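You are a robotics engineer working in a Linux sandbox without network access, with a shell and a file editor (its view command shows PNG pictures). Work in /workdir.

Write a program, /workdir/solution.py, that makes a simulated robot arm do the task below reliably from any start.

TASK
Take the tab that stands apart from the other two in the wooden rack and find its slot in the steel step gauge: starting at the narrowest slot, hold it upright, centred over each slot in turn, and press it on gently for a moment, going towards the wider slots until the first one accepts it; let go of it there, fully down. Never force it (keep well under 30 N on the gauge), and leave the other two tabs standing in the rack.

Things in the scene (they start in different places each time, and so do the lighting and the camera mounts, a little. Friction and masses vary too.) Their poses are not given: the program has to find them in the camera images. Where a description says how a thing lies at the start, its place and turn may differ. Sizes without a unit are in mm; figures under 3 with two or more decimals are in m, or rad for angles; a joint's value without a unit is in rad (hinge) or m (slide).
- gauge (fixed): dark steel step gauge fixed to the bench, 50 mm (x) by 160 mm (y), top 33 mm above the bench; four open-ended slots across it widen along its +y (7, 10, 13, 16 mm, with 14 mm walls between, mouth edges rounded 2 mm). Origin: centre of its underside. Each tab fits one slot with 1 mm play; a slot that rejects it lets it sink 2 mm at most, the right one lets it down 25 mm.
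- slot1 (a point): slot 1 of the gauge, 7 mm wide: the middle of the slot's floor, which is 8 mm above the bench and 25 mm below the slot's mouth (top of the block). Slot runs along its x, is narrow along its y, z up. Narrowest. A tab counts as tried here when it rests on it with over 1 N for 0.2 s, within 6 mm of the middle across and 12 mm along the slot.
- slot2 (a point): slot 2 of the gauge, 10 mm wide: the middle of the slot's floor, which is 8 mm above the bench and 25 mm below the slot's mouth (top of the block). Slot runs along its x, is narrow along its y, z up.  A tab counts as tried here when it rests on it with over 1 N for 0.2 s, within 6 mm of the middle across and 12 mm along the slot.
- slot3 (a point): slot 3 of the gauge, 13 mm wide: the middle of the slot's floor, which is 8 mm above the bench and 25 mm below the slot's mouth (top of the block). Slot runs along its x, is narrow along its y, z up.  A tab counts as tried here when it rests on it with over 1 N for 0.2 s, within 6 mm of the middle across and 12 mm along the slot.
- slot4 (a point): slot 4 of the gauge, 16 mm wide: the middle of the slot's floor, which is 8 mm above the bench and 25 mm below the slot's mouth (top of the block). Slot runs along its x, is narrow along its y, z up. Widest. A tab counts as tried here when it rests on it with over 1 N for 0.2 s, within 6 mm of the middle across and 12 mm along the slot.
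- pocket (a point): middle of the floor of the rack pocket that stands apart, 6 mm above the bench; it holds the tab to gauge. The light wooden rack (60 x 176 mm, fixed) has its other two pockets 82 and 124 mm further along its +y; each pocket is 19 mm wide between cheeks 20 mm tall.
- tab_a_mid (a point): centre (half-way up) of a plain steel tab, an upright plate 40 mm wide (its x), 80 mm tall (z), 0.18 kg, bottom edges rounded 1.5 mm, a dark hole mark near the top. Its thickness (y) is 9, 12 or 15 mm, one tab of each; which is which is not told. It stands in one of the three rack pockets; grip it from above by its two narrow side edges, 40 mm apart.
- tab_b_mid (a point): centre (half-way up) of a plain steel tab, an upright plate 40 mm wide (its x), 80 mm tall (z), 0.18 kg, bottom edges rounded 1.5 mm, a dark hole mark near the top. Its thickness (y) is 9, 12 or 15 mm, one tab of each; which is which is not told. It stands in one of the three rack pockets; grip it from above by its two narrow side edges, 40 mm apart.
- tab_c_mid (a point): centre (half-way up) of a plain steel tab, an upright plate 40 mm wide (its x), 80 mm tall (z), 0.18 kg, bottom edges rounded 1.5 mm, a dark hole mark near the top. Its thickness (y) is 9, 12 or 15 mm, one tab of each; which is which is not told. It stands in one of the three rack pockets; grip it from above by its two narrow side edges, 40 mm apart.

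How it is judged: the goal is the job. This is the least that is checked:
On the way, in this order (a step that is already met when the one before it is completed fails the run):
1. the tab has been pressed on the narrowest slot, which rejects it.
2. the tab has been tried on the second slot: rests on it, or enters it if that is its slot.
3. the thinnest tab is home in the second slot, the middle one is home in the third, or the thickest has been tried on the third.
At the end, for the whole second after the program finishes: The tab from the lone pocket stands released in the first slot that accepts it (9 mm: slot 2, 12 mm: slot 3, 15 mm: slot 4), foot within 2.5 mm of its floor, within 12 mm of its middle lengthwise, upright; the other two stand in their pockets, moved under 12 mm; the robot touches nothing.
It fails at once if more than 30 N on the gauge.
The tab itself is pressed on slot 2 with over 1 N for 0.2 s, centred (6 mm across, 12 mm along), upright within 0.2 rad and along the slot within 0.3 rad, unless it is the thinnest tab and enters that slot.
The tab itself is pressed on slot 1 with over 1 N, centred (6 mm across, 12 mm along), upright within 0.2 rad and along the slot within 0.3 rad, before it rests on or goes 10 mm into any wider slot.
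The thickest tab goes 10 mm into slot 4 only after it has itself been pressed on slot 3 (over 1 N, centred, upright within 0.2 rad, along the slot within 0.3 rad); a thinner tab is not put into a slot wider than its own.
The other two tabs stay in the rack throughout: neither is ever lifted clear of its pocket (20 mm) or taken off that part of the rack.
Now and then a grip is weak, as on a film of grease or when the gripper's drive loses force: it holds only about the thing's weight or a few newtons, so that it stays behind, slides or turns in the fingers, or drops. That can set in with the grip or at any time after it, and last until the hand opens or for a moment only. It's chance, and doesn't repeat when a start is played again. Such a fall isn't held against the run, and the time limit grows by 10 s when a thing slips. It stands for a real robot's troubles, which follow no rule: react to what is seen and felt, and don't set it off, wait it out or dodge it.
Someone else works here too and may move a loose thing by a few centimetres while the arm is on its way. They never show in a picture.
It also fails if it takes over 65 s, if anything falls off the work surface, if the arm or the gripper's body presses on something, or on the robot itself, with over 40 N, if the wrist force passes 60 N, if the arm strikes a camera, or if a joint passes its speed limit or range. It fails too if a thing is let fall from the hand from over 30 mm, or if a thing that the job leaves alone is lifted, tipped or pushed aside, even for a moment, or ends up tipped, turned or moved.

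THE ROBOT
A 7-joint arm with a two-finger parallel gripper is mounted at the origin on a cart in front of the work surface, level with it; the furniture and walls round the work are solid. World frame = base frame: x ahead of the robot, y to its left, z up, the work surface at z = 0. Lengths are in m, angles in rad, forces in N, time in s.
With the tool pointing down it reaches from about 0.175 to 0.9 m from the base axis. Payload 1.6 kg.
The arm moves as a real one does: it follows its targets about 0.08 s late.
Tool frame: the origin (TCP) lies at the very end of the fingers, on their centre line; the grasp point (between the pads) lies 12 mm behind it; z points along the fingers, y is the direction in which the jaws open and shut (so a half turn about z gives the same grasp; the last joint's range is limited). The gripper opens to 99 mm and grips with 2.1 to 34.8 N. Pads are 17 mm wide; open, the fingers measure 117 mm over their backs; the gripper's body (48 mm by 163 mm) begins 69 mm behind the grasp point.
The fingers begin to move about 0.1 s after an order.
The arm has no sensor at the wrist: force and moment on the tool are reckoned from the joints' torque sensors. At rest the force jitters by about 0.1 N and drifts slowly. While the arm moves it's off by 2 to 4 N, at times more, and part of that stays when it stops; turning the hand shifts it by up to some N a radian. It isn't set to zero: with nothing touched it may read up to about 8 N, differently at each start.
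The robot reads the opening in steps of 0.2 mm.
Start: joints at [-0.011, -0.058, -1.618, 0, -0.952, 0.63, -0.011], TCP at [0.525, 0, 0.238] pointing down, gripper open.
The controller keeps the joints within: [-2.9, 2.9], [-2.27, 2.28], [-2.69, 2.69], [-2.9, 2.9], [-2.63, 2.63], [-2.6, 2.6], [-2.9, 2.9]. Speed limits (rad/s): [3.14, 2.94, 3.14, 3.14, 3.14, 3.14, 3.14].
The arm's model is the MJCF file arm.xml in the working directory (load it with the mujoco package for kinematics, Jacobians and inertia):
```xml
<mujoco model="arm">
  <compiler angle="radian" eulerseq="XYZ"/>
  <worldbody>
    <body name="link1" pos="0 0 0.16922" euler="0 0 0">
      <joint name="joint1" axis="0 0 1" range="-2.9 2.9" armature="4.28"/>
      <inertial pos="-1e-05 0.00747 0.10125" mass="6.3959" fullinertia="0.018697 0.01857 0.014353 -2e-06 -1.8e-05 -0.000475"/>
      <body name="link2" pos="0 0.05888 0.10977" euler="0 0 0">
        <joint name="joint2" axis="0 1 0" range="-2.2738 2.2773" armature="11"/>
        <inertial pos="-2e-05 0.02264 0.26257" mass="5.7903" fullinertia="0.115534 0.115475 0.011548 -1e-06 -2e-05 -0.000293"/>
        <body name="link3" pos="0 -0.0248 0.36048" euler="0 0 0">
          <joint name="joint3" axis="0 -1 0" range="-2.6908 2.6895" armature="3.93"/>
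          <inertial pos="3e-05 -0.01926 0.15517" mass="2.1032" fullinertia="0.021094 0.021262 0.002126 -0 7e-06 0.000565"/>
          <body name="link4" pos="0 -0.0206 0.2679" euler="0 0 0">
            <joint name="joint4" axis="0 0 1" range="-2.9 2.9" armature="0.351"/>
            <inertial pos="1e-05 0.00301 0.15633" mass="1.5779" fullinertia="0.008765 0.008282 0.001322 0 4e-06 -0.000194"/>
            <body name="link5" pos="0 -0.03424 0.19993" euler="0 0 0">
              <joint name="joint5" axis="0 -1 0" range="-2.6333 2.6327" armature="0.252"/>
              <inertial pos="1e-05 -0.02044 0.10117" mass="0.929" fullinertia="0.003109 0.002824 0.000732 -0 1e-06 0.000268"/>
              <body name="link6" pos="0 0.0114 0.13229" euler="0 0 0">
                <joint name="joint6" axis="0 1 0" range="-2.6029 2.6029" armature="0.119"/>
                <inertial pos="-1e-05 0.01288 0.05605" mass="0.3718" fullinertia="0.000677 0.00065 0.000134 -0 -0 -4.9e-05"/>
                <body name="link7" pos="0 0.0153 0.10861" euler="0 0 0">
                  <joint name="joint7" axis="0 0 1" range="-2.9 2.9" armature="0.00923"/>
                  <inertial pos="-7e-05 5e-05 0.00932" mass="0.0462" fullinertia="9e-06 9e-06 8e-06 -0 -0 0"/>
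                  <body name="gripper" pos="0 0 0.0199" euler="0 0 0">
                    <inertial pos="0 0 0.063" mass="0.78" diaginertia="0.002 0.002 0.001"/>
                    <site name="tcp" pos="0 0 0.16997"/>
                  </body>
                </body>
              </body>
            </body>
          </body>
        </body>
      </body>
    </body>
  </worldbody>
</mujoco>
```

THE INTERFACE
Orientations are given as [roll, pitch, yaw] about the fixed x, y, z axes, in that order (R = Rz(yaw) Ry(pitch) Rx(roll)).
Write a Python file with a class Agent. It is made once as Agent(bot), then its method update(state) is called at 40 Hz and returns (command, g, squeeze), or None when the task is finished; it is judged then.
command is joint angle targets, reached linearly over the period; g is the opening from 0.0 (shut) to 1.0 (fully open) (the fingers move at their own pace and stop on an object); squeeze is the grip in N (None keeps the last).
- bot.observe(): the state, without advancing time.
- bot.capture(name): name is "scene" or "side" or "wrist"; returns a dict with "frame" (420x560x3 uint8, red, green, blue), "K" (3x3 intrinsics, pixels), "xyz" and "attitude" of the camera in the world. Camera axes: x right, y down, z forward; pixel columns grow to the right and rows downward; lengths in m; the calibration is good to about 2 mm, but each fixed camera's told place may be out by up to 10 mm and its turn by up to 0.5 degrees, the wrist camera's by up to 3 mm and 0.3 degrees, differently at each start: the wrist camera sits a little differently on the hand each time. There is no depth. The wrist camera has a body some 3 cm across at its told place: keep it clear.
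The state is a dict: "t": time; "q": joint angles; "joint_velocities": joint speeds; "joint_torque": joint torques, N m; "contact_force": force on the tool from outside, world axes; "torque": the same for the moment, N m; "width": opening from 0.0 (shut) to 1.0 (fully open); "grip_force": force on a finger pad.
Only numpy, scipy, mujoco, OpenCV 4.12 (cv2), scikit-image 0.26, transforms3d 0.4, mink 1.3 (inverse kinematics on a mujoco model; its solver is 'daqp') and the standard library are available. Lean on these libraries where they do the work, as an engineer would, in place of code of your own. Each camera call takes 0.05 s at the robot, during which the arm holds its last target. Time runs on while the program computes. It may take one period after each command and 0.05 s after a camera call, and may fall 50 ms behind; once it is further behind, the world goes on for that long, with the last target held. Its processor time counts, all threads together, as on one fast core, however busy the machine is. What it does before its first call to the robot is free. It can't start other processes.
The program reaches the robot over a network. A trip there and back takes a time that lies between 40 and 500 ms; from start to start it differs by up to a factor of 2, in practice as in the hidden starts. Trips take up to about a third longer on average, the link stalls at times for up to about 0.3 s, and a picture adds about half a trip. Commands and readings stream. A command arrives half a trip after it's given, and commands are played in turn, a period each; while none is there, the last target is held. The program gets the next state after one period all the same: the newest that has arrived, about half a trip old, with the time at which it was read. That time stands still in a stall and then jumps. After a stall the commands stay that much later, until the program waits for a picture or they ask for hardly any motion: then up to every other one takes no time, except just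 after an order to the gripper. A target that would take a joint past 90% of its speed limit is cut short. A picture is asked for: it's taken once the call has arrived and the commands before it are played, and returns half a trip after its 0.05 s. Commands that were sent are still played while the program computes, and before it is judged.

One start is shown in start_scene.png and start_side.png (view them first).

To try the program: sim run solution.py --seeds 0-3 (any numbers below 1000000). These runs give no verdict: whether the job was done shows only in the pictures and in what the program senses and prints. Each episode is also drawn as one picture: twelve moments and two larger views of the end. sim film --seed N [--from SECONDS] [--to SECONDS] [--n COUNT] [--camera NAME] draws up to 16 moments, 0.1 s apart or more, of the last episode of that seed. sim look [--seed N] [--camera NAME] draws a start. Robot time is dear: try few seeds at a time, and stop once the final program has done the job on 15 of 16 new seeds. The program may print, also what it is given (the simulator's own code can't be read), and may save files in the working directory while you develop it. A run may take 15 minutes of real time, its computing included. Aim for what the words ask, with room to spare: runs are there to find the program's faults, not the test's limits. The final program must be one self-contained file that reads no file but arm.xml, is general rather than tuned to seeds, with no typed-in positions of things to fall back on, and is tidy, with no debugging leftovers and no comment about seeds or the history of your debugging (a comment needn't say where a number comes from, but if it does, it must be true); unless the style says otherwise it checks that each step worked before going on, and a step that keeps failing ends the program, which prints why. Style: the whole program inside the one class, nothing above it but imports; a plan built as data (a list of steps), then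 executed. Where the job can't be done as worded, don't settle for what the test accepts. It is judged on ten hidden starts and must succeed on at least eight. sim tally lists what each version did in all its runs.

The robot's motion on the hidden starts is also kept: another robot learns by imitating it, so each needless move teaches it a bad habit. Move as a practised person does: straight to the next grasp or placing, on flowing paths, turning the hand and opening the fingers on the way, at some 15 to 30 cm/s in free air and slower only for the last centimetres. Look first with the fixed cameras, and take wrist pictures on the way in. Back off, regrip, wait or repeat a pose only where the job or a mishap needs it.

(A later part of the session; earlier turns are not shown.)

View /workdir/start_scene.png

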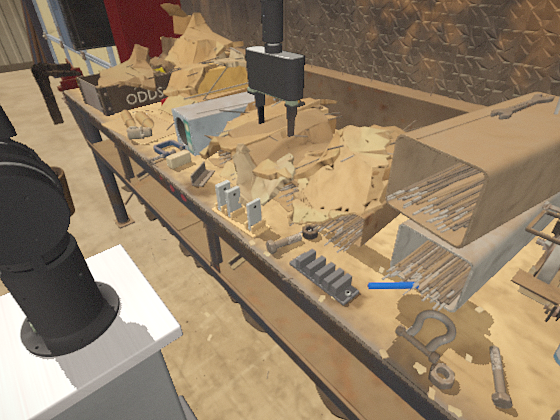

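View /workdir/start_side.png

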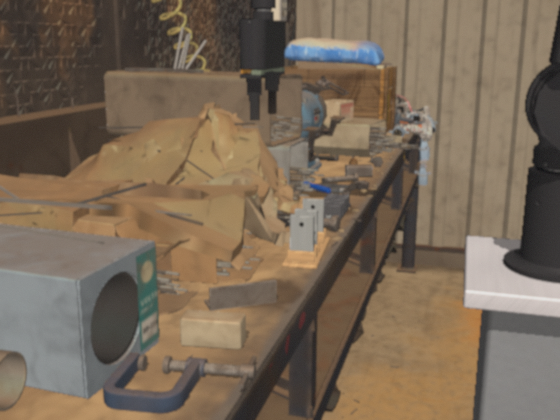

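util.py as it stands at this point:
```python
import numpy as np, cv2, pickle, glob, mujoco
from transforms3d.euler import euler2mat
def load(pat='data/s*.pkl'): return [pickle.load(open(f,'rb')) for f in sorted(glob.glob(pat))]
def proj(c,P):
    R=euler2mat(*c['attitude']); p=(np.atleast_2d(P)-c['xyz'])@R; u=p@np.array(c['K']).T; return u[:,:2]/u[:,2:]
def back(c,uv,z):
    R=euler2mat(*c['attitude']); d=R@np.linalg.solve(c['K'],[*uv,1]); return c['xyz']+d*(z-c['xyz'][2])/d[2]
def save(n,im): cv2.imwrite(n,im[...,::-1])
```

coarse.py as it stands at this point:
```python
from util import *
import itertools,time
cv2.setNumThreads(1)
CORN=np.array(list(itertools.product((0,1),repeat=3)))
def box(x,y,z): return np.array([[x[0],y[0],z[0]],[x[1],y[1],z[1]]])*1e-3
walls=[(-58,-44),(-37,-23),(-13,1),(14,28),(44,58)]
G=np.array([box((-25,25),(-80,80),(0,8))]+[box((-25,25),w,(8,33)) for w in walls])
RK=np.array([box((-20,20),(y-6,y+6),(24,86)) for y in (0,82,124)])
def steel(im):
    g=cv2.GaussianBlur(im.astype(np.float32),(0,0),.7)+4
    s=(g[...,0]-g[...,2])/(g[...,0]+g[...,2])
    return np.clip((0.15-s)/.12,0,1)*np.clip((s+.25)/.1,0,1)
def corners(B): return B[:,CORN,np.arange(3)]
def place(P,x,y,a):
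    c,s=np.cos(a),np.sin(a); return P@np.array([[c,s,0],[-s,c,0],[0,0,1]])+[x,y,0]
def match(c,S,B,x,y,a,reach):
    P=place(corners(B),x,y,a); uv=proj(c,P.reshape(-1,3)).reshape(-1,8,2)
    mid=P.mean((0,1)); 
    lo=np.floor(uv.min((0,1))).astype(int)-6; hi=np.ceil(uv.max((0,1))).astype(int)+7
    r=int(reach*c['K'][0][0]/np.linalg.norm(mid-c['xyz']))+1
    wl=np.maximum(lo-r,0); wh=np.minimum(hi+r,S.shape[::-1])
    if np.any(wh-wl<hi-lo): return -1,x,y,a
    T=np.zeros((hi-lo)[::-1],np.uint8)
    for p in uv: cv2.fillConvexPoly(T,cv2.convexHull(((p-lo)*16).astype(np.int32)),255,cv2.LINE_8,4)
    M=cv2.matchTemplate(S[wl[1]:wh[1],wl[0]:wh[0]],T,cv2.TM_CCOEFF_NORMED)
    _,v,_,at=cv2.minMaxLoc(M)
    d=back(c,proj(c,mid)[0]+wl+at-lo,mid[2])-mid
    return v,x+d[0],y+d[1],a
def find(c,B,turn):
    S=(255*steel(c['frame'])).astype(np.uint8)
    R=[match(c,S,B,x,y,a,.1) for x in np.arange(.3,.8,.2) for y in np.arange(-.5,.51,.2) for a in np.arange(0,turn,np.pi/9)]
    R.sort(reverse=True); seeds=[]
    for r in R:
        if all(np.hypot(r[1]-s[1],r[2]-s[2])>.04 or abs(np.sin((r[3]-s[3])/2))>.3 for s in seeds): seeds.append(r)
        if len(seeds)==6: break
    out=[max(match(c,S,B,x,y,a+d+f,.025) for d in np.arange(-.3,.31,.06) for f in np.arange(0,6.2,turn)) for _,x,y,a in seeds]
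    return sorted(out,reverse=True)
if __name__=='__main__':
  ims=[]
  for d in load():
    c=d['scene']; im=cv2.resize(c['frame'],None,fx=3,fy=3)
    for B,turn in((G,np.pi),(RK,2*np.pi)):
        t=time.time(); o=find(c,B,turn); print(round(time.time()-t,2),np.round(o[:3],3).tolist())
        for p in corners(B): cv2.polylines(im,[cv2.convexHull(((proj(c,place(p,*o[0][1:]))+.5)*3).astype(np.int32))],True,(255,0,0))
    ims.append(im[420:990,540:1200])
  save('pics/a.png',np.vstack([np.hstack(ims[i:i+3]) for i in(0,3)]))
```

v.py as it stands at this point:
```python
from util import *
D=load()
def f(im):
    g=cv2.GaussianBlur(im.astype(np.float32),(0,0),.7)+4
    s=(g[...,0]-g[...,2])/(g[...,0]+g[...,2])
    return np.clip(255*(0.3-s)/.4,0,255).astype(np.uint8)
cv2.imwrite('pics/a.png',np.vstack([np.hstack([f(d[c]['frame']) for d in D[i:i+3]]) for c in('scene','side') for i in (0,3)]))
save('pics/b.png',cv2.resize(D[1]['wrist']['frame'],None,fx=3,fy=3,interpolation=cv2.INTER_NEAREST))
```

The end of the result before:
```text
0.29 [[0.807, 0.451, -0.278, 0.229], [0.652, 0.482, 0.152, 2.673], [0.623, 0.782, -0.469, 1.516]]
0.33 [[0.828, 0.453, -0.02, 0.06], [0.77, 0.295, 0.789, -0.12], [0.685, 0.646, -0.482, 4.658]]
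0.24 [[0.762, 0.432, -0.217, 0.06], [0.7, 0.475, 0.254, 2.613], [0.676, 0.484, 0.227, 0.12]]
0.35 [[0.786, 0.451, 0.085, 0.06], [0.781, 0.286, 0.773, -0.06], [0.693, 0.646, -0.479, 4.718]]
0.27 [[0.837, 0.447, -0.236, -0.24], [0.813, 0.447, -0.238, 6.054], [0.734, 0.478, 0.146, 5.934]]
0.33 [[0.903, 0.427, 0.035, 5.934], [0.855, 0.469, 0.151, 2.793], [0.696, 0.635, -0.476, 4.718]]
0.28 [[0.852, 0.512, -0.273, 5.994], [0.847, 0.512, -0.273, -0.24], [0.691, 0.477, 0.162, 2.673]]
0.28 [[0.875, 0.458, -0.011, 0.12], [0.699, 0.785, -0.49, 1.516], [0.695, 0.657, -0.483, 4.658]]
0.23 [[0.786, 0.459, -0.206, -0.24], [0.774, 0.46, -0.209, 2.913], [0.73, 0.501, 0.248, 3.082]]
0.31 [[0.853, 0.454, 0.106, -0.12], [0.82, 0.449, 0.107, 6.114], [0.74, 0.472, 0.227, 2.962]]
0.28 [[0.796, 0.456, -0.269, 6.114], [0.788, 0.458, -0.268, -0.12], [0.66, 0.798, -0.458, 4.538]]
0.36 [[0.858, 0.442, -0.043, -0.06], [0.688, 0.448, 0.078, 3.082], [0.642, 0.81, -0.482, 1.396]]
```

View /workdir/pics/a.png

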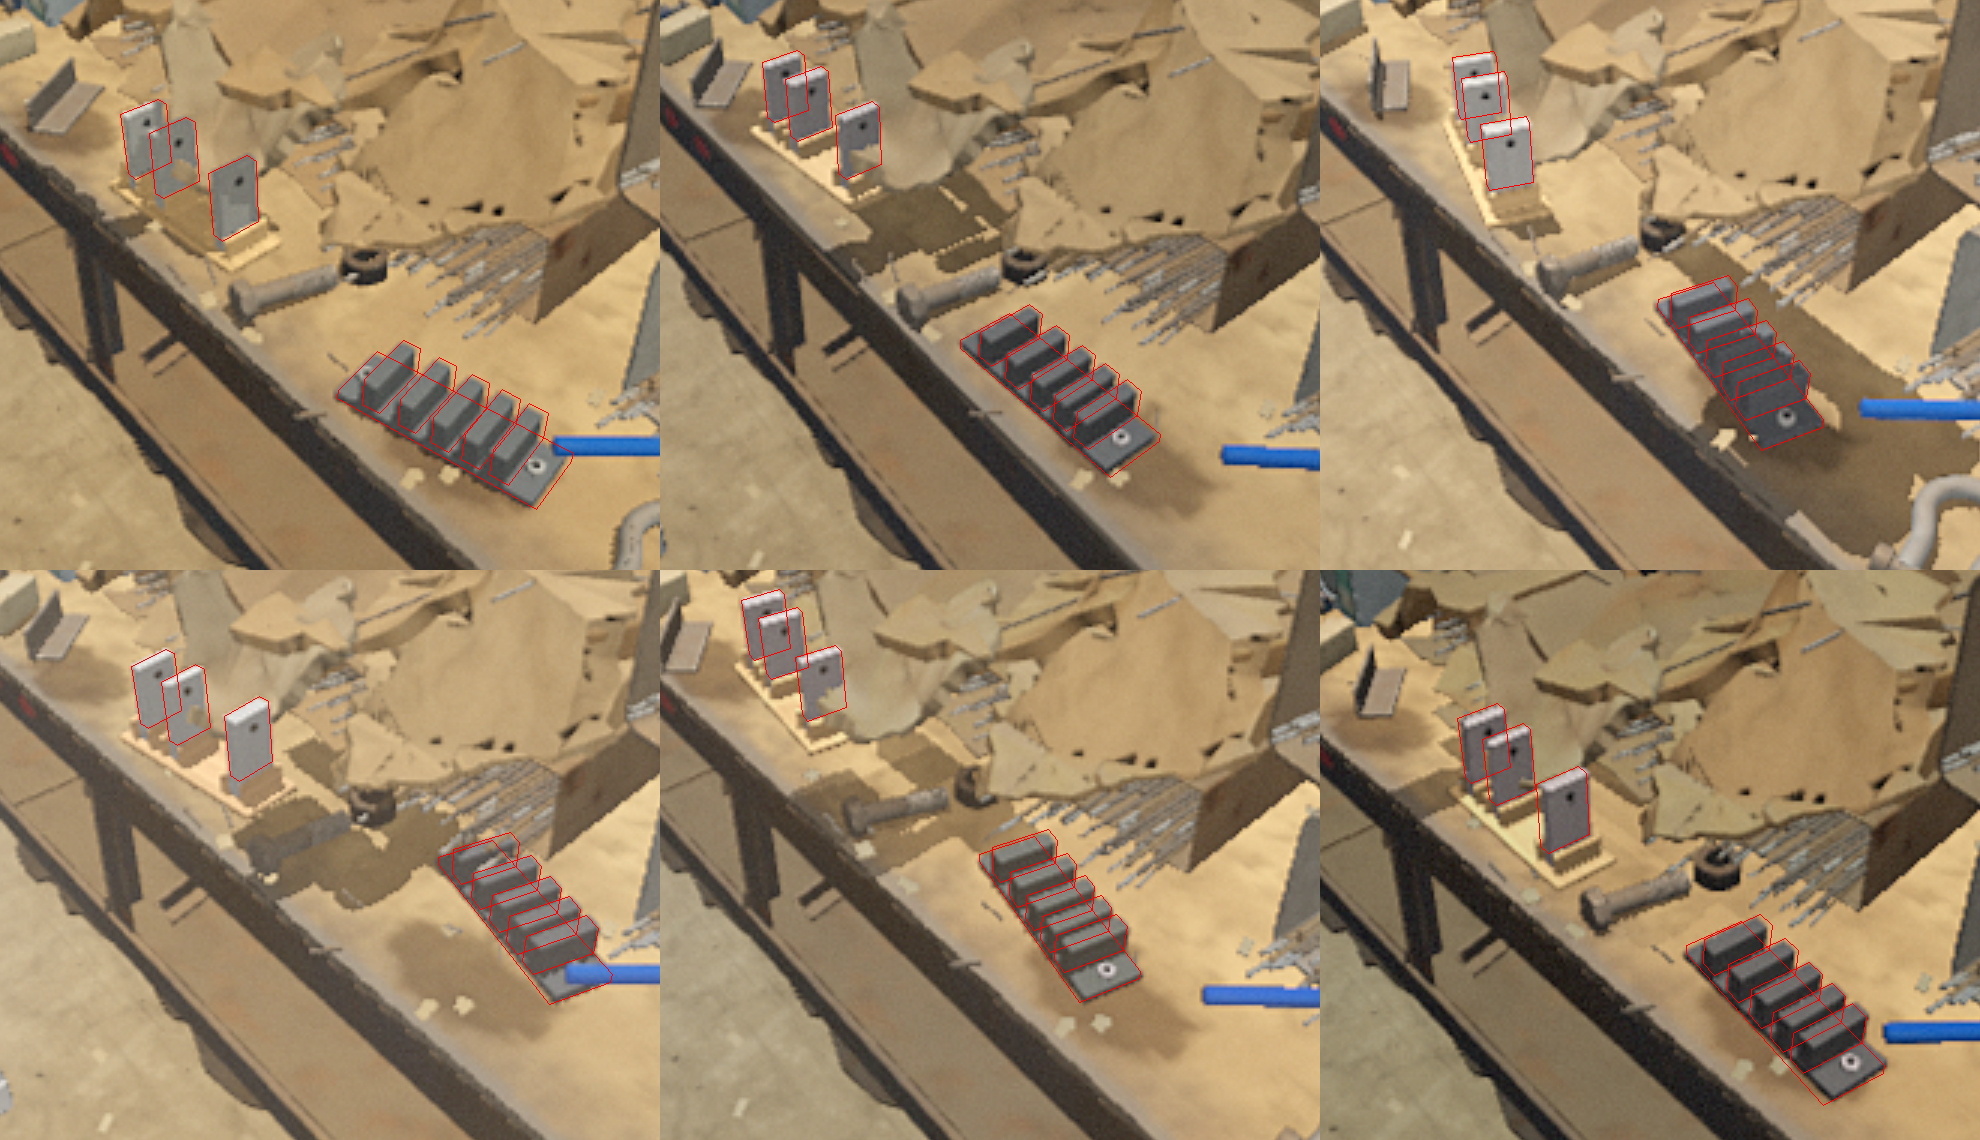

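```bash
cd /workdir; python - <<'E'
src=open('coarse.py').read().split("if __name__")[0].replace("from util import *",open('util.py').read().replace(', glob','').split('def load')[0]+"def proj"+open('util.py').read().split('def proj')[1])
open('probe1.py','w').write(src+'''
import mink
from scipy.spatial.transform import Rotation as Ro
class Agent:
    def __init__(s,bot):
        s.bot=bot; s.m=mujoco.MjModel.from_xml_path('arm.xml'); s.cf=mink.Configuration(s.m); s.gen=None; s.log=[]
        s.ft=mink.FrameTask('tcp','site',1,1); s.pt=mink.PostureTask(s.m,1e-2)
    def ik(s,p,yaw):
        R=euler2mat(0,np.pi,yaw); s.ft.set_target(mink.SE3.from_rotation_and_translation(mink.SO3.from_matrix(R),np.array(p)))
        for i in range(3):
            q=s.cf.q; q[3]*=.9; s.pt.set_target(q)
            s.cf.integrate_inplace(mink.solve_ik(s.cf,[s.ft,s.pt],1,'daqp',1e-8),1)
        return s.cf.q
    def go(s,p,yaw,T,g):
        p0,y0=s.p,s.yaw;n=int(T*40)
        for i in range(1,n+1):
            u=i/n;u=u**3*(10-15*u+6*u*u); s.p=p0+(np.array(p)-p0)*u; s.yaw=y0+(yaw-y0)*u
            q=s.ik(s.p,s.yaw); s.log.append((s.st,q)); yield q,g,None
    def run(s):
        s.cf.update(s.st['q']); s.p=np.array([.525,0,.2384]); s.yaw=0
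        d={'scene':s.bot.capture('scene'),'side':s.bot.capture('side'),'wrist':s.bot.capture('wrist')}
        t=s.bot.observe()['t']
        g=find(d['scene'],G,np.pi)[0]; r=[r for r in find(d['scene'],RK,2*np.pi) if abs(r[2])<.5][0]; print(g,r,s.bot.observe()['t']-t)
        d['g']=g;d['r']=r;d['w']=[]
        w=lambda a:(a+np.pi/2)%np.pi-np.pi/2
        def shot(): c=s.bot.capture('wrist'); c['st']=s.bot.observe(); d['w'].append(c)
        yield from s.go([r[1],r[2],.15],w(r[3])+np.pi/2,1.5,.7); shot()
        yield from s.go([r[1],r[2],.11],w(r[3])+np.pi/2,.6,.7); shot()
        yield from s.go([r[1],r[2],.11],w(r[3])+np.pi/2,.6,.7); shot()
        p=place(np.array([0,-.04,.125]),g[1],g[2],w(g[3]))
        yield from s.go(p,w(g[3])+np.pi/2,1.5,.4); shot()
        yield from s.go(p-[0,0,.02],w(g[3])+np.pi/2,.6,.4); 
        yield from s.go(p-[0,0,.02],w(g[3])+np.pi/2,.6,.4); shot()
        d['log']=s.log
        pickle.dump(d,open(f'data/p{time.time():.3f}.pkl','wb'))
    def update(s,st):
        s.st=st
        if s.gen is None: s.gen=s.run()
        return next(s.gen,None)
''')
E
sim run probe1.py --seeds 2-5
cat > v.py <<'E'
from util import *
D=load('data/p*')
save('pics/a.png',np.vstack([np.hstack([d['w'][i]['frame'] for i in (0,2,3)]) for d in D]))
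save('pics/b.png',cv2.resize(D[0]['w'][4]['frame'],None,fx=3,fy=3,interpolation=cv2.INTER_NEAREST))
E
python v.py
```

View /workdir/pics/a.png

View /workdir/pics/b.png

```text
seed 2: ran (8.47 s, 0.29 s of it while the program computed)
  peaks (forces smoothed over 0.04 s; joint_speed as a share of its limit): {'wrist_N': 0.69, 'joint_speed': 0.45}
  printed:
    (0.8373247981071472, np.float64(0.44685671130939625), np.float64(-0.23636876032513238), np.float64(-0.24)) (0.903088390827179, np.float64(0.4265999367978394), np.float64(0.03526638193149202), np.float64(5.93411945678072)) 0.29170000000000007
seed 3: ran (8.37 s, 0.31 s of it while the program computed)
  peaks (forces smoothed over 0.04 s; joint_speed as a share of its limit): {'wrist_N': 0.75, 'joint_speed': 0.57}
  printed:
    (0.761836051940918, np.float64(0.4323931645792221), np.float64(-0.21728029150443207), np.float64(0.06)) (0.7858530879020691, np.float64(0.4508005571300857), np.float64(0.08503821812071546), np.float64(0.06)) 0.3083
seed 4: ran (8.27 s, 0.3 s of it while the program computed)
  peaks (forces smoothed over 0.04 s; joint_speed as a share of its limit): {'wrist_N': 0.77, 'joint_speed': 0.48}
  printed:
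    (0.7860880494117737, np.float64(0.4588040290411685), np.float64(-0.20637394623422908), np.float64(-0.24)) (0.8526619672775269, np.float64(0.4543724908835916), np.float64(0.1061712158240995), np.float64(-0.12)) 0.3
seed 5: ran (8.82 s, 0.33 s of it while the program computed)
  peaks (forces smoothed over 0.04 s; joint_speed as a share of its limit): {'wrist_N': 0.61, 'joint_speed': 0.64}
  printed:
    (0.7958476543426514, np.float64(0.456103684772151), np.float64(-0.26948247244901075), np.float64(6.11411945678072)) (0.8581066727638245, np.float64(0.44153310292405545), np.float64(-0.04296220097532562), np.float64(-0.06)) 0.32500000000000007
seed 2 drawn, picture: /workdir/pics/film_10_2.png
seed 3 drawn, picture: /workdir/pics/film_10_3.png
seed 4 drawn, picture: /workdir/pics/film_10_4.png
seed 5 drawn, picture: /workdir/pics/film_10_5.png
4 run
```

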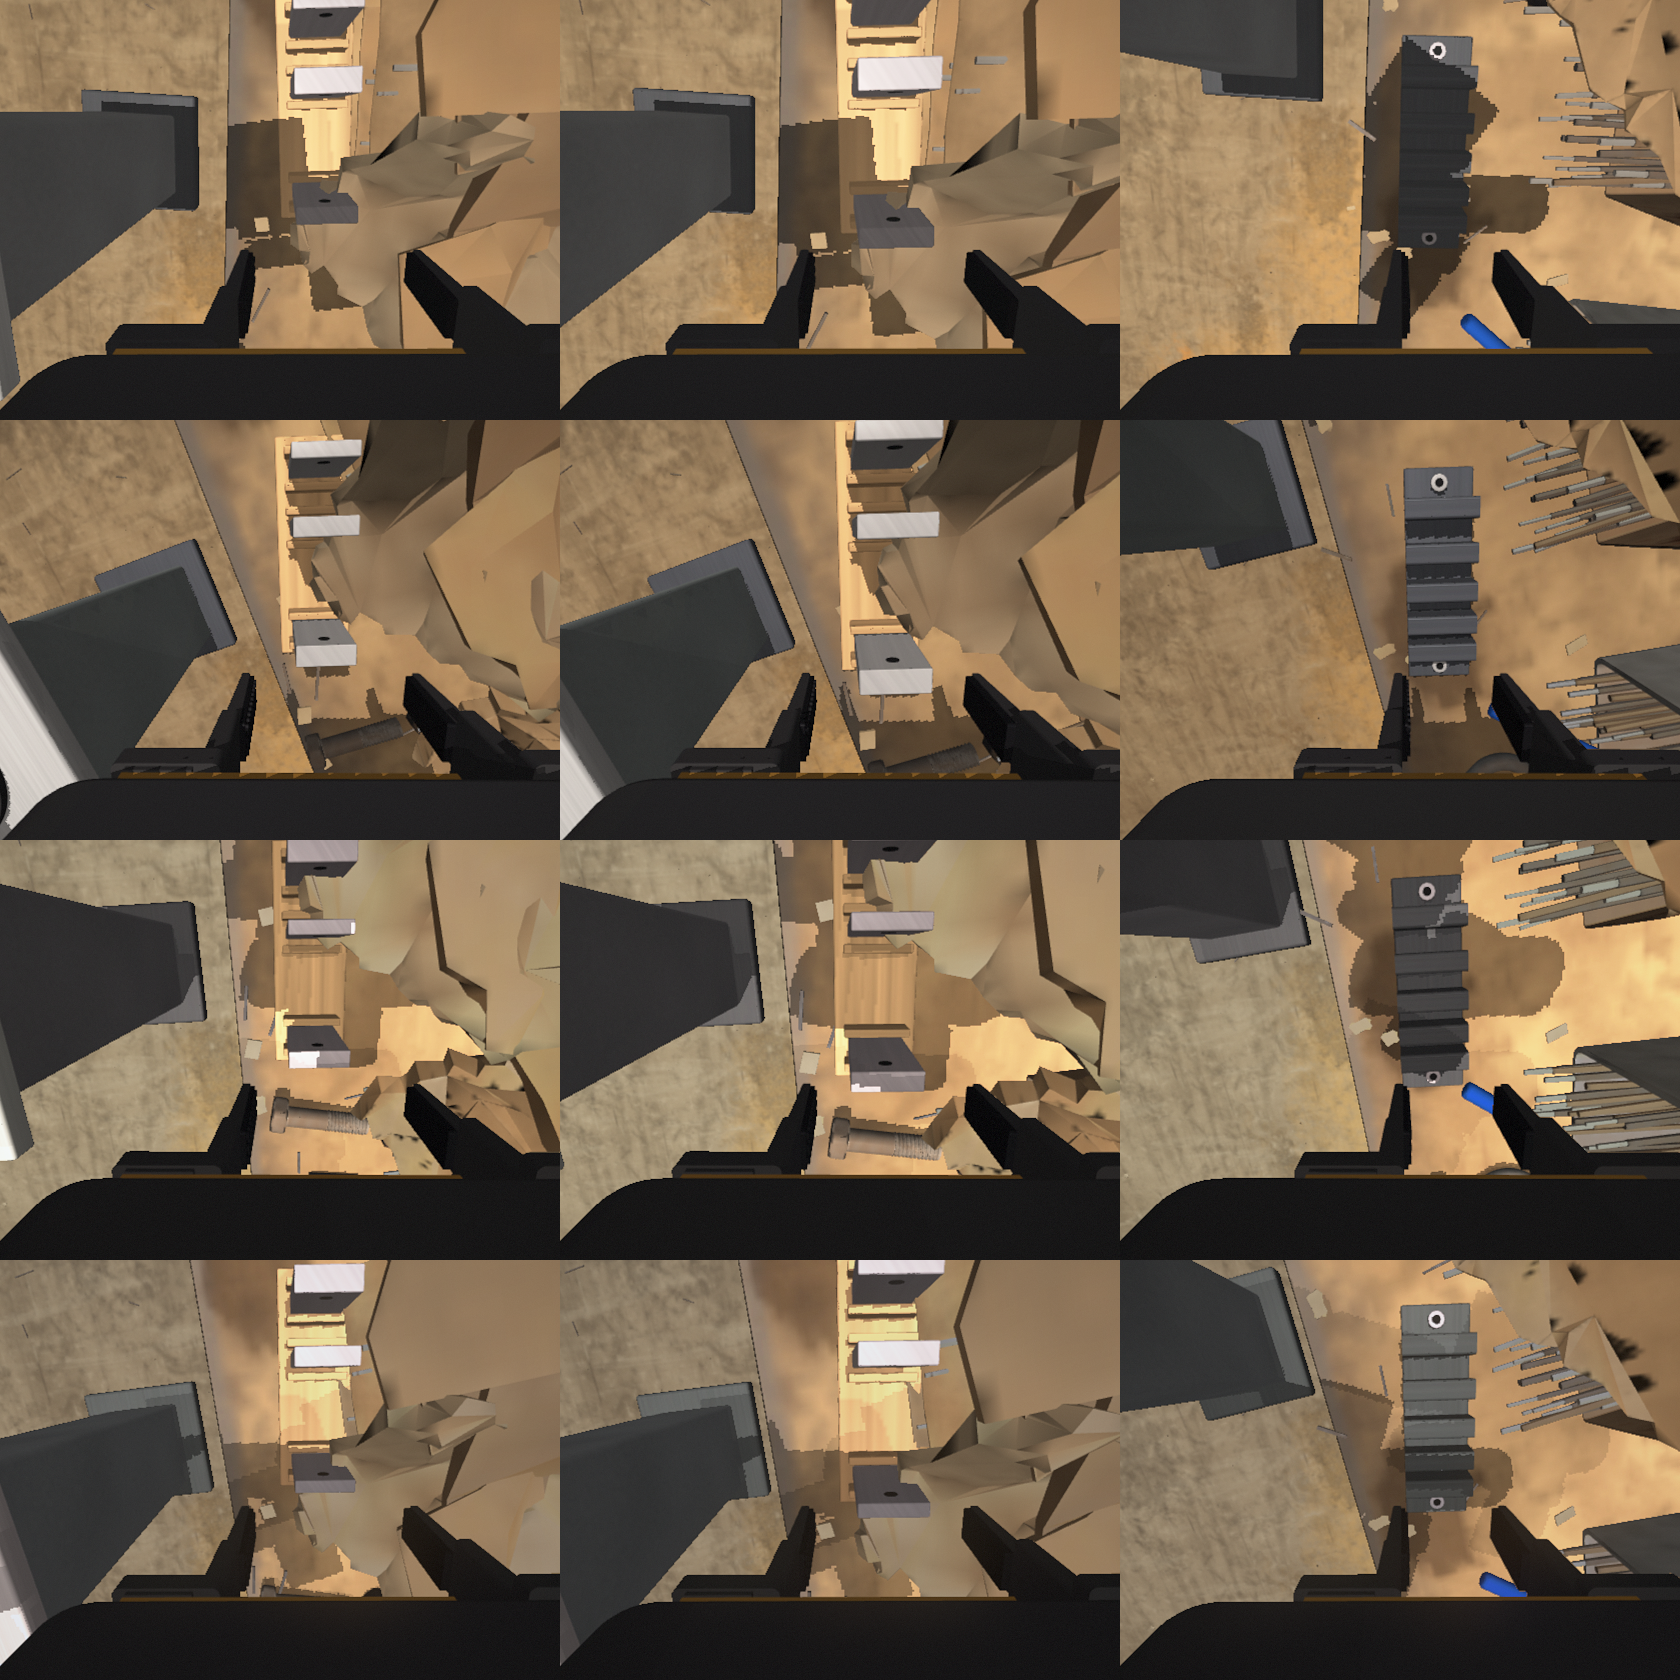

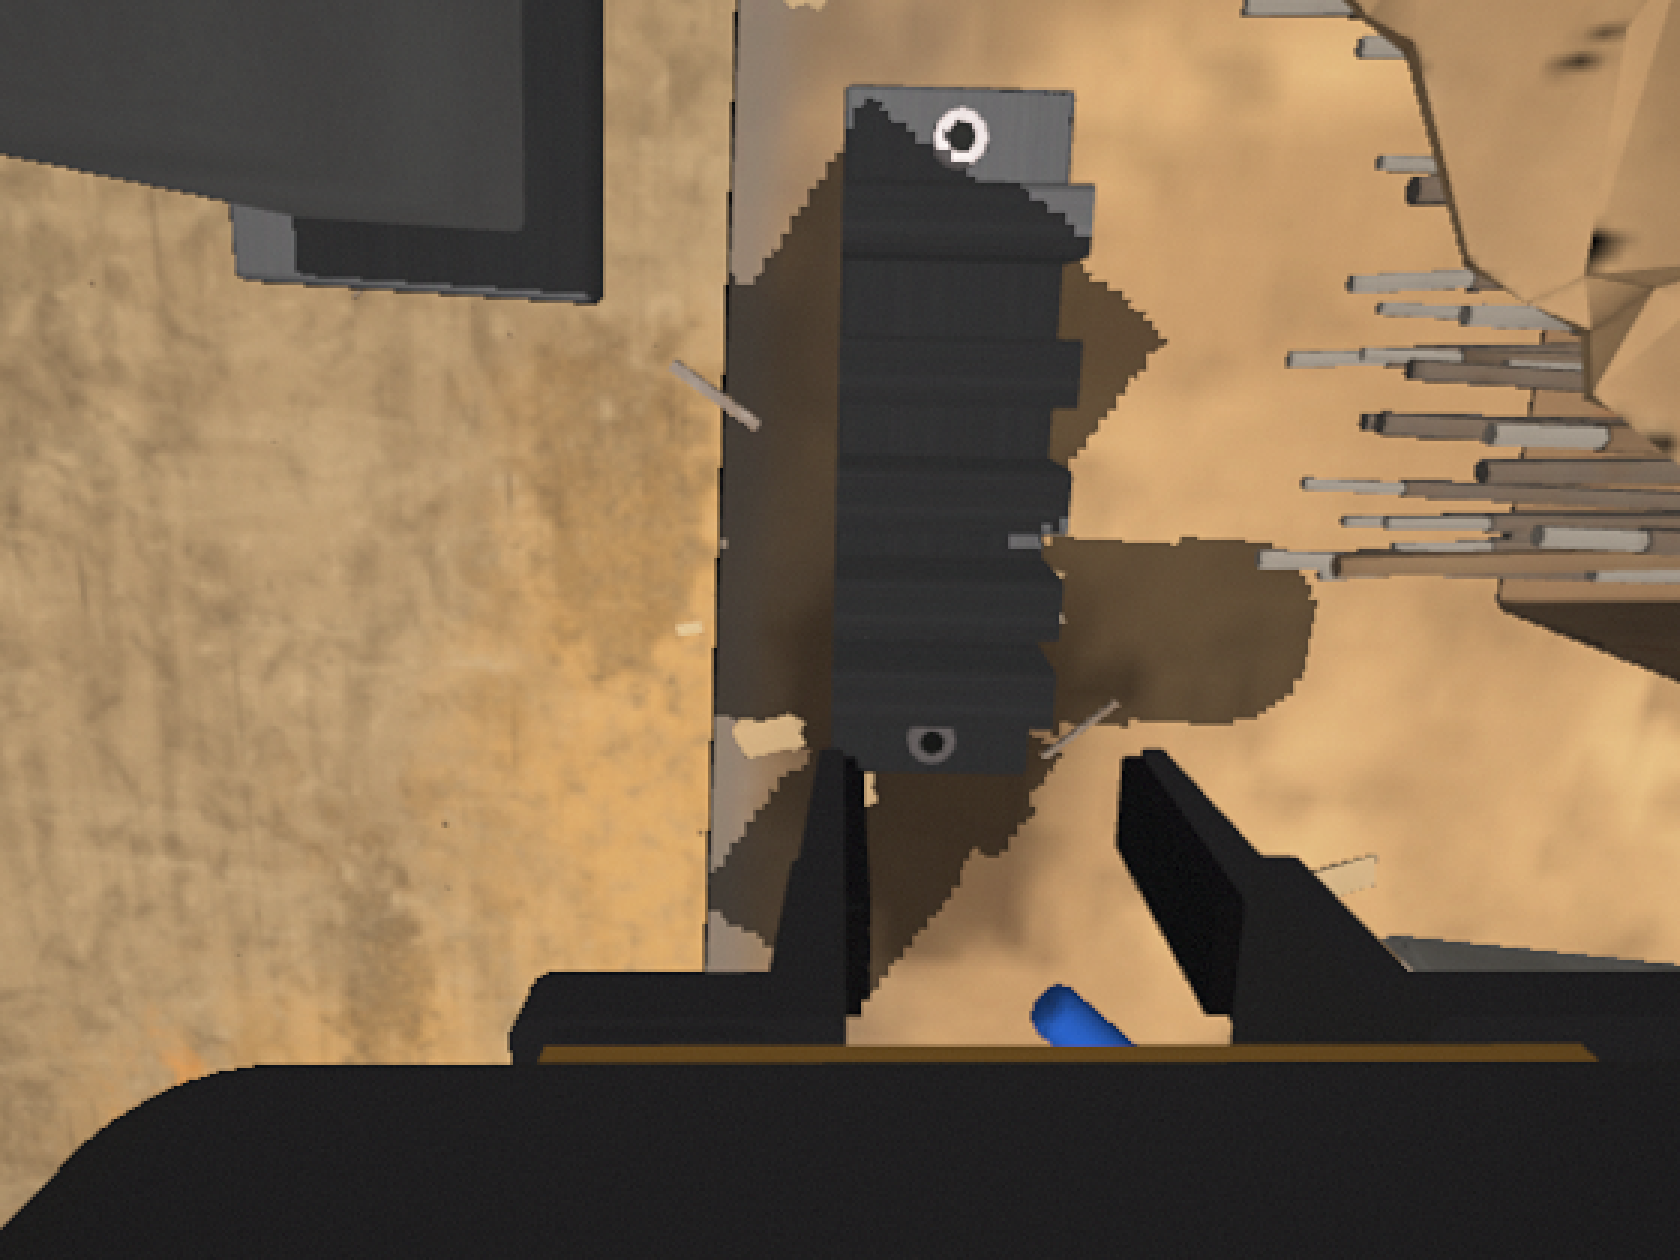

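```bash
cd /workdir; cat > v.py <<'E'
from util import *
np.set_printoptions(precision=2,suppress=True,linewidth=160)
D=load('data/p*')
m=mujoco.MjModel.from_xml_path('arm.xml');da=mujoco.MjData(m)
def fk(q): da.qpos[:]=q;mujoco.mj_kinematics(m,da);return da.site_xmat[0].reshape(3,3).copy(),da.site_xpos[0].copy()
for d in D[:2]:
    for c in d['w']:
        R,p=fk(c['st']['q']);print(1e3*R.T@(c['xyz']-p),c['st']['t'],1e3*p)
d=D[0]
for st,q in d['log'][50::4]:
    print(round(st['t'],3),1e3*fk(q)[1],1e3*(fk(st['q'])[1]-fk(q)[1]),st['contact_force'],round(st['width'],3))
E
python v.py
```

View /workdir/pics/film_10_3.png

```text
[ -70.88   22.9  -149.52] 2.4417 [450.84  84.99 150.39]
[ -70.84   23.49 -149.55] 3.225 [449.96  84.83 108.6 ]
[ -70.88   23.07 -149.44] 3.9833 [450.94  85.09 110.28]
[ -71.04   23.   -149.19] 5.65 [ 434.43 -257.06  124.95]
[ -70.92   23.06 -149.43] 7.025 [ 434.85 -257.08  105.  ]
[ -70.9    22.86 -149.62] 2.4917 [426.89  35.18 150.43]
[ -70.7    23.49 -149.52] 3.2833 [425.72  35.21 108.67]
[ -70.89   23.06 -149.47] 4.0667 [426.7   35.28 110.23]
[ -71.01   23.   -149.08] 5.75 [ 437.15 -275.11  125.1 ]
[ -70.88   23.07 -149.44] 7.1333 [ 437.36 -275.16  104.99]
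2.025 [452.78  82.78 152.35] [ 7.18 -8.9   9.46] [ 0.73 -0.46 -0.63] 0.701
2.125 [451.18  84.61 150.45] [ 3.82 -5.04  5.46] [-0.05 -1.88  0.42] 0.701
2.233 [450.8   85.03 150.  ] [ 0.97 -1.75  2.04] [-0.85  1.8   1.13] 0.701
2.492 [450.8   85.04 149.36] [ 0.11 -0.06  1.05] [-0.07 -1.7   0.08] 0.701
2.592 [450.8   85.04 143.91] [ 0.16 -0.03  6.5 ] [-0.14 -1.53  0.2 ] 0.701
2.7 [450.8   85.04 133.11] [ 0.76  0.07 16.18] [-1.36 -1.69 -0.21] 0.701
2.792 [450.8   85.04 121.01] [ 1.22  0.15 22.65] [ 0.71 -1.62  2.69] 0.701
2.9 [450.8   85.04 112.58] [ 0.4   0.02 17.89] [ 0.88 -0.97  2.08] 0.701
2.992 [450.8   85.04 110.03] [-0.87 -0.21  8.27] [ 0.96 -0.49  1.81] 0.701
3.275 [450.8   85.04 110.  ] [-0.51 -0.13 -0.86] [-0.75 -0.87  0.58] 0.701
3.367 [450.8   85.04 110.  ] [-0.02 -0.02 -0.01] [-1.13 -1.06 -0.52] 0.701
3.467 [450.8   85.04 110.  ] [0.13 0.03 0.28] [-1.47 -1.36 -0.34] 0.701
3.567 [450.8   85.04 110.  ] [0.13 0.04 0.28] [-1.41 -1.41 -0.28] 0.701
3.667 [450.8   85.04 110.  ] [0.12 0.05 0.28] [-1.52 -1.37 -0.33] 0.701
3.775 [450.8   85.04 110.  ] [0.13 0.05 0.27] [-1.5  -1.36 -0.37] 0.701
4.033 [450.78  84.64 110.02] [0.12 0.45 0.24] [-1.51 -1.33 -0.34] 0.701
4.133 [450.59  80.51 110.2 ] [0.35 4.56 0.09] [-1.52 -1.33 -0.3 ] 0.701
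4.233 [450.07  69.32 110.69] [ 0.97 15.4  -0.29] [-1.68 -0.53 -0.15] 0.608
4.333 [449.14  49.61 111.55] [ 2.37 30.38 -0.7 ] [-2.43  0.02 -0.33] 0.432
4.442 [447.83  21.44 112.79] [ 2.55 44.36 -1.69] [-0.19  2.42  1.39] 0.403
4.542 [446.17 -13.89 114.34] [ 3.07 57.81 -2.32] [-0.93  1.54 -0.42] 0.4
4.633 [444.29 -54.21 116.1 ] [ 3.77 70.9  -2.61] [-0.04  4.    0.13] 0.4
4.742 [442.3  -96.77 117.97] [ 4.29 73.84 -2.38] [-0.44  2.93 -0.53] 0.4
4.842 [ 440.34 -138.58  119.8 ] [ 3.54 74.45 -2.5 ] [0.57 1.66 0.65] 0.4
4.933 [ 438.56 -176.72  121.47] [ 3.18 73.38 -2.18] [ 0.72  1.62 -1.09] 0.4
5.033 [ 437.06 -208.7   122.87] [ 2.79 63.65 -1.69] [ 0.84  0.91 -1.08] 0.4
5.142 [ 435.94 -232.73  123.93] [ 1.84 47.17 -1.35] [ 0.01  1.56 -0.07] 0.4
5.233 [ 435.22 -248.1   124.6 ] [ 1.07 34.31 -1.24] [ 0.02  2.21 -0.24] 0.4
5.342 [ 434.87 -255.47  124.92] [ 0.15 17.32 -0.98] [-0.26  0.71 -0.98] 0.4
5.433 [ 434.79 -257.19  125.  ] [-0.37  6.61 -0.75] [ 0.37  0.92 -0.03] 0.4
5.708 [ 434.79 -257.21  124.68] [-0.31  0.15  0.45] [ 1.62  1.88 -0.23] 0.4
5.8 [ 434.79 -257.21  121.96] [-0.18  0.19  3.31] [ 1.81  1.49 -0.17] 0.4
5.9 [ 434.79 -257.21  116.56] [0.05 0.06 8.61] [ 1.26  1.68 -0.47] 0.4
6.008 [ 434.79 -257.21  110.5 ] [ 0.88 -0.45 11.88] [0.13 1.89 1.51] 0.4
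6.108 [ 434.79 -257.21  106.29] [ 0.39 -0.15  9.54] [0.16 1.57 2.21] 0.4
6.2 [ 434.79 -257.21  105.01] [-0.31  0.27  4.33] [ 0.48 -0.54  1.92] 0.4
6.3 [ 434.79 -257.21  105.  ] [-0.69  0.5  -0.09] [ 1.43 -0.98  2.93] 0.4
6.4 [ 434.79 -257.21  105.  ] [-0.43  0.38 -0.86] [0.55 0.2  2.39] 0.4
6.5 [ 434.79 -257.21  105.  ] [-0.26  0.31 -0.6 ] [0.32 0.39 2.52] 0.4
6.608 [ 434.79 -257.21  105.  ] [-0.17  0.27 -0.32] [0.36 0.98 2.88] 0.4
6.7 [ 434.79 -257.21  105.  ] [-0.1   0.26 -0.21] [0.18 0.98 3.12] 0.4
6.808 [ 434.79 -257.21  105.  ] [-0.02  0.21 -0.12] [-0.13  1.06  2.88] 0.4
```

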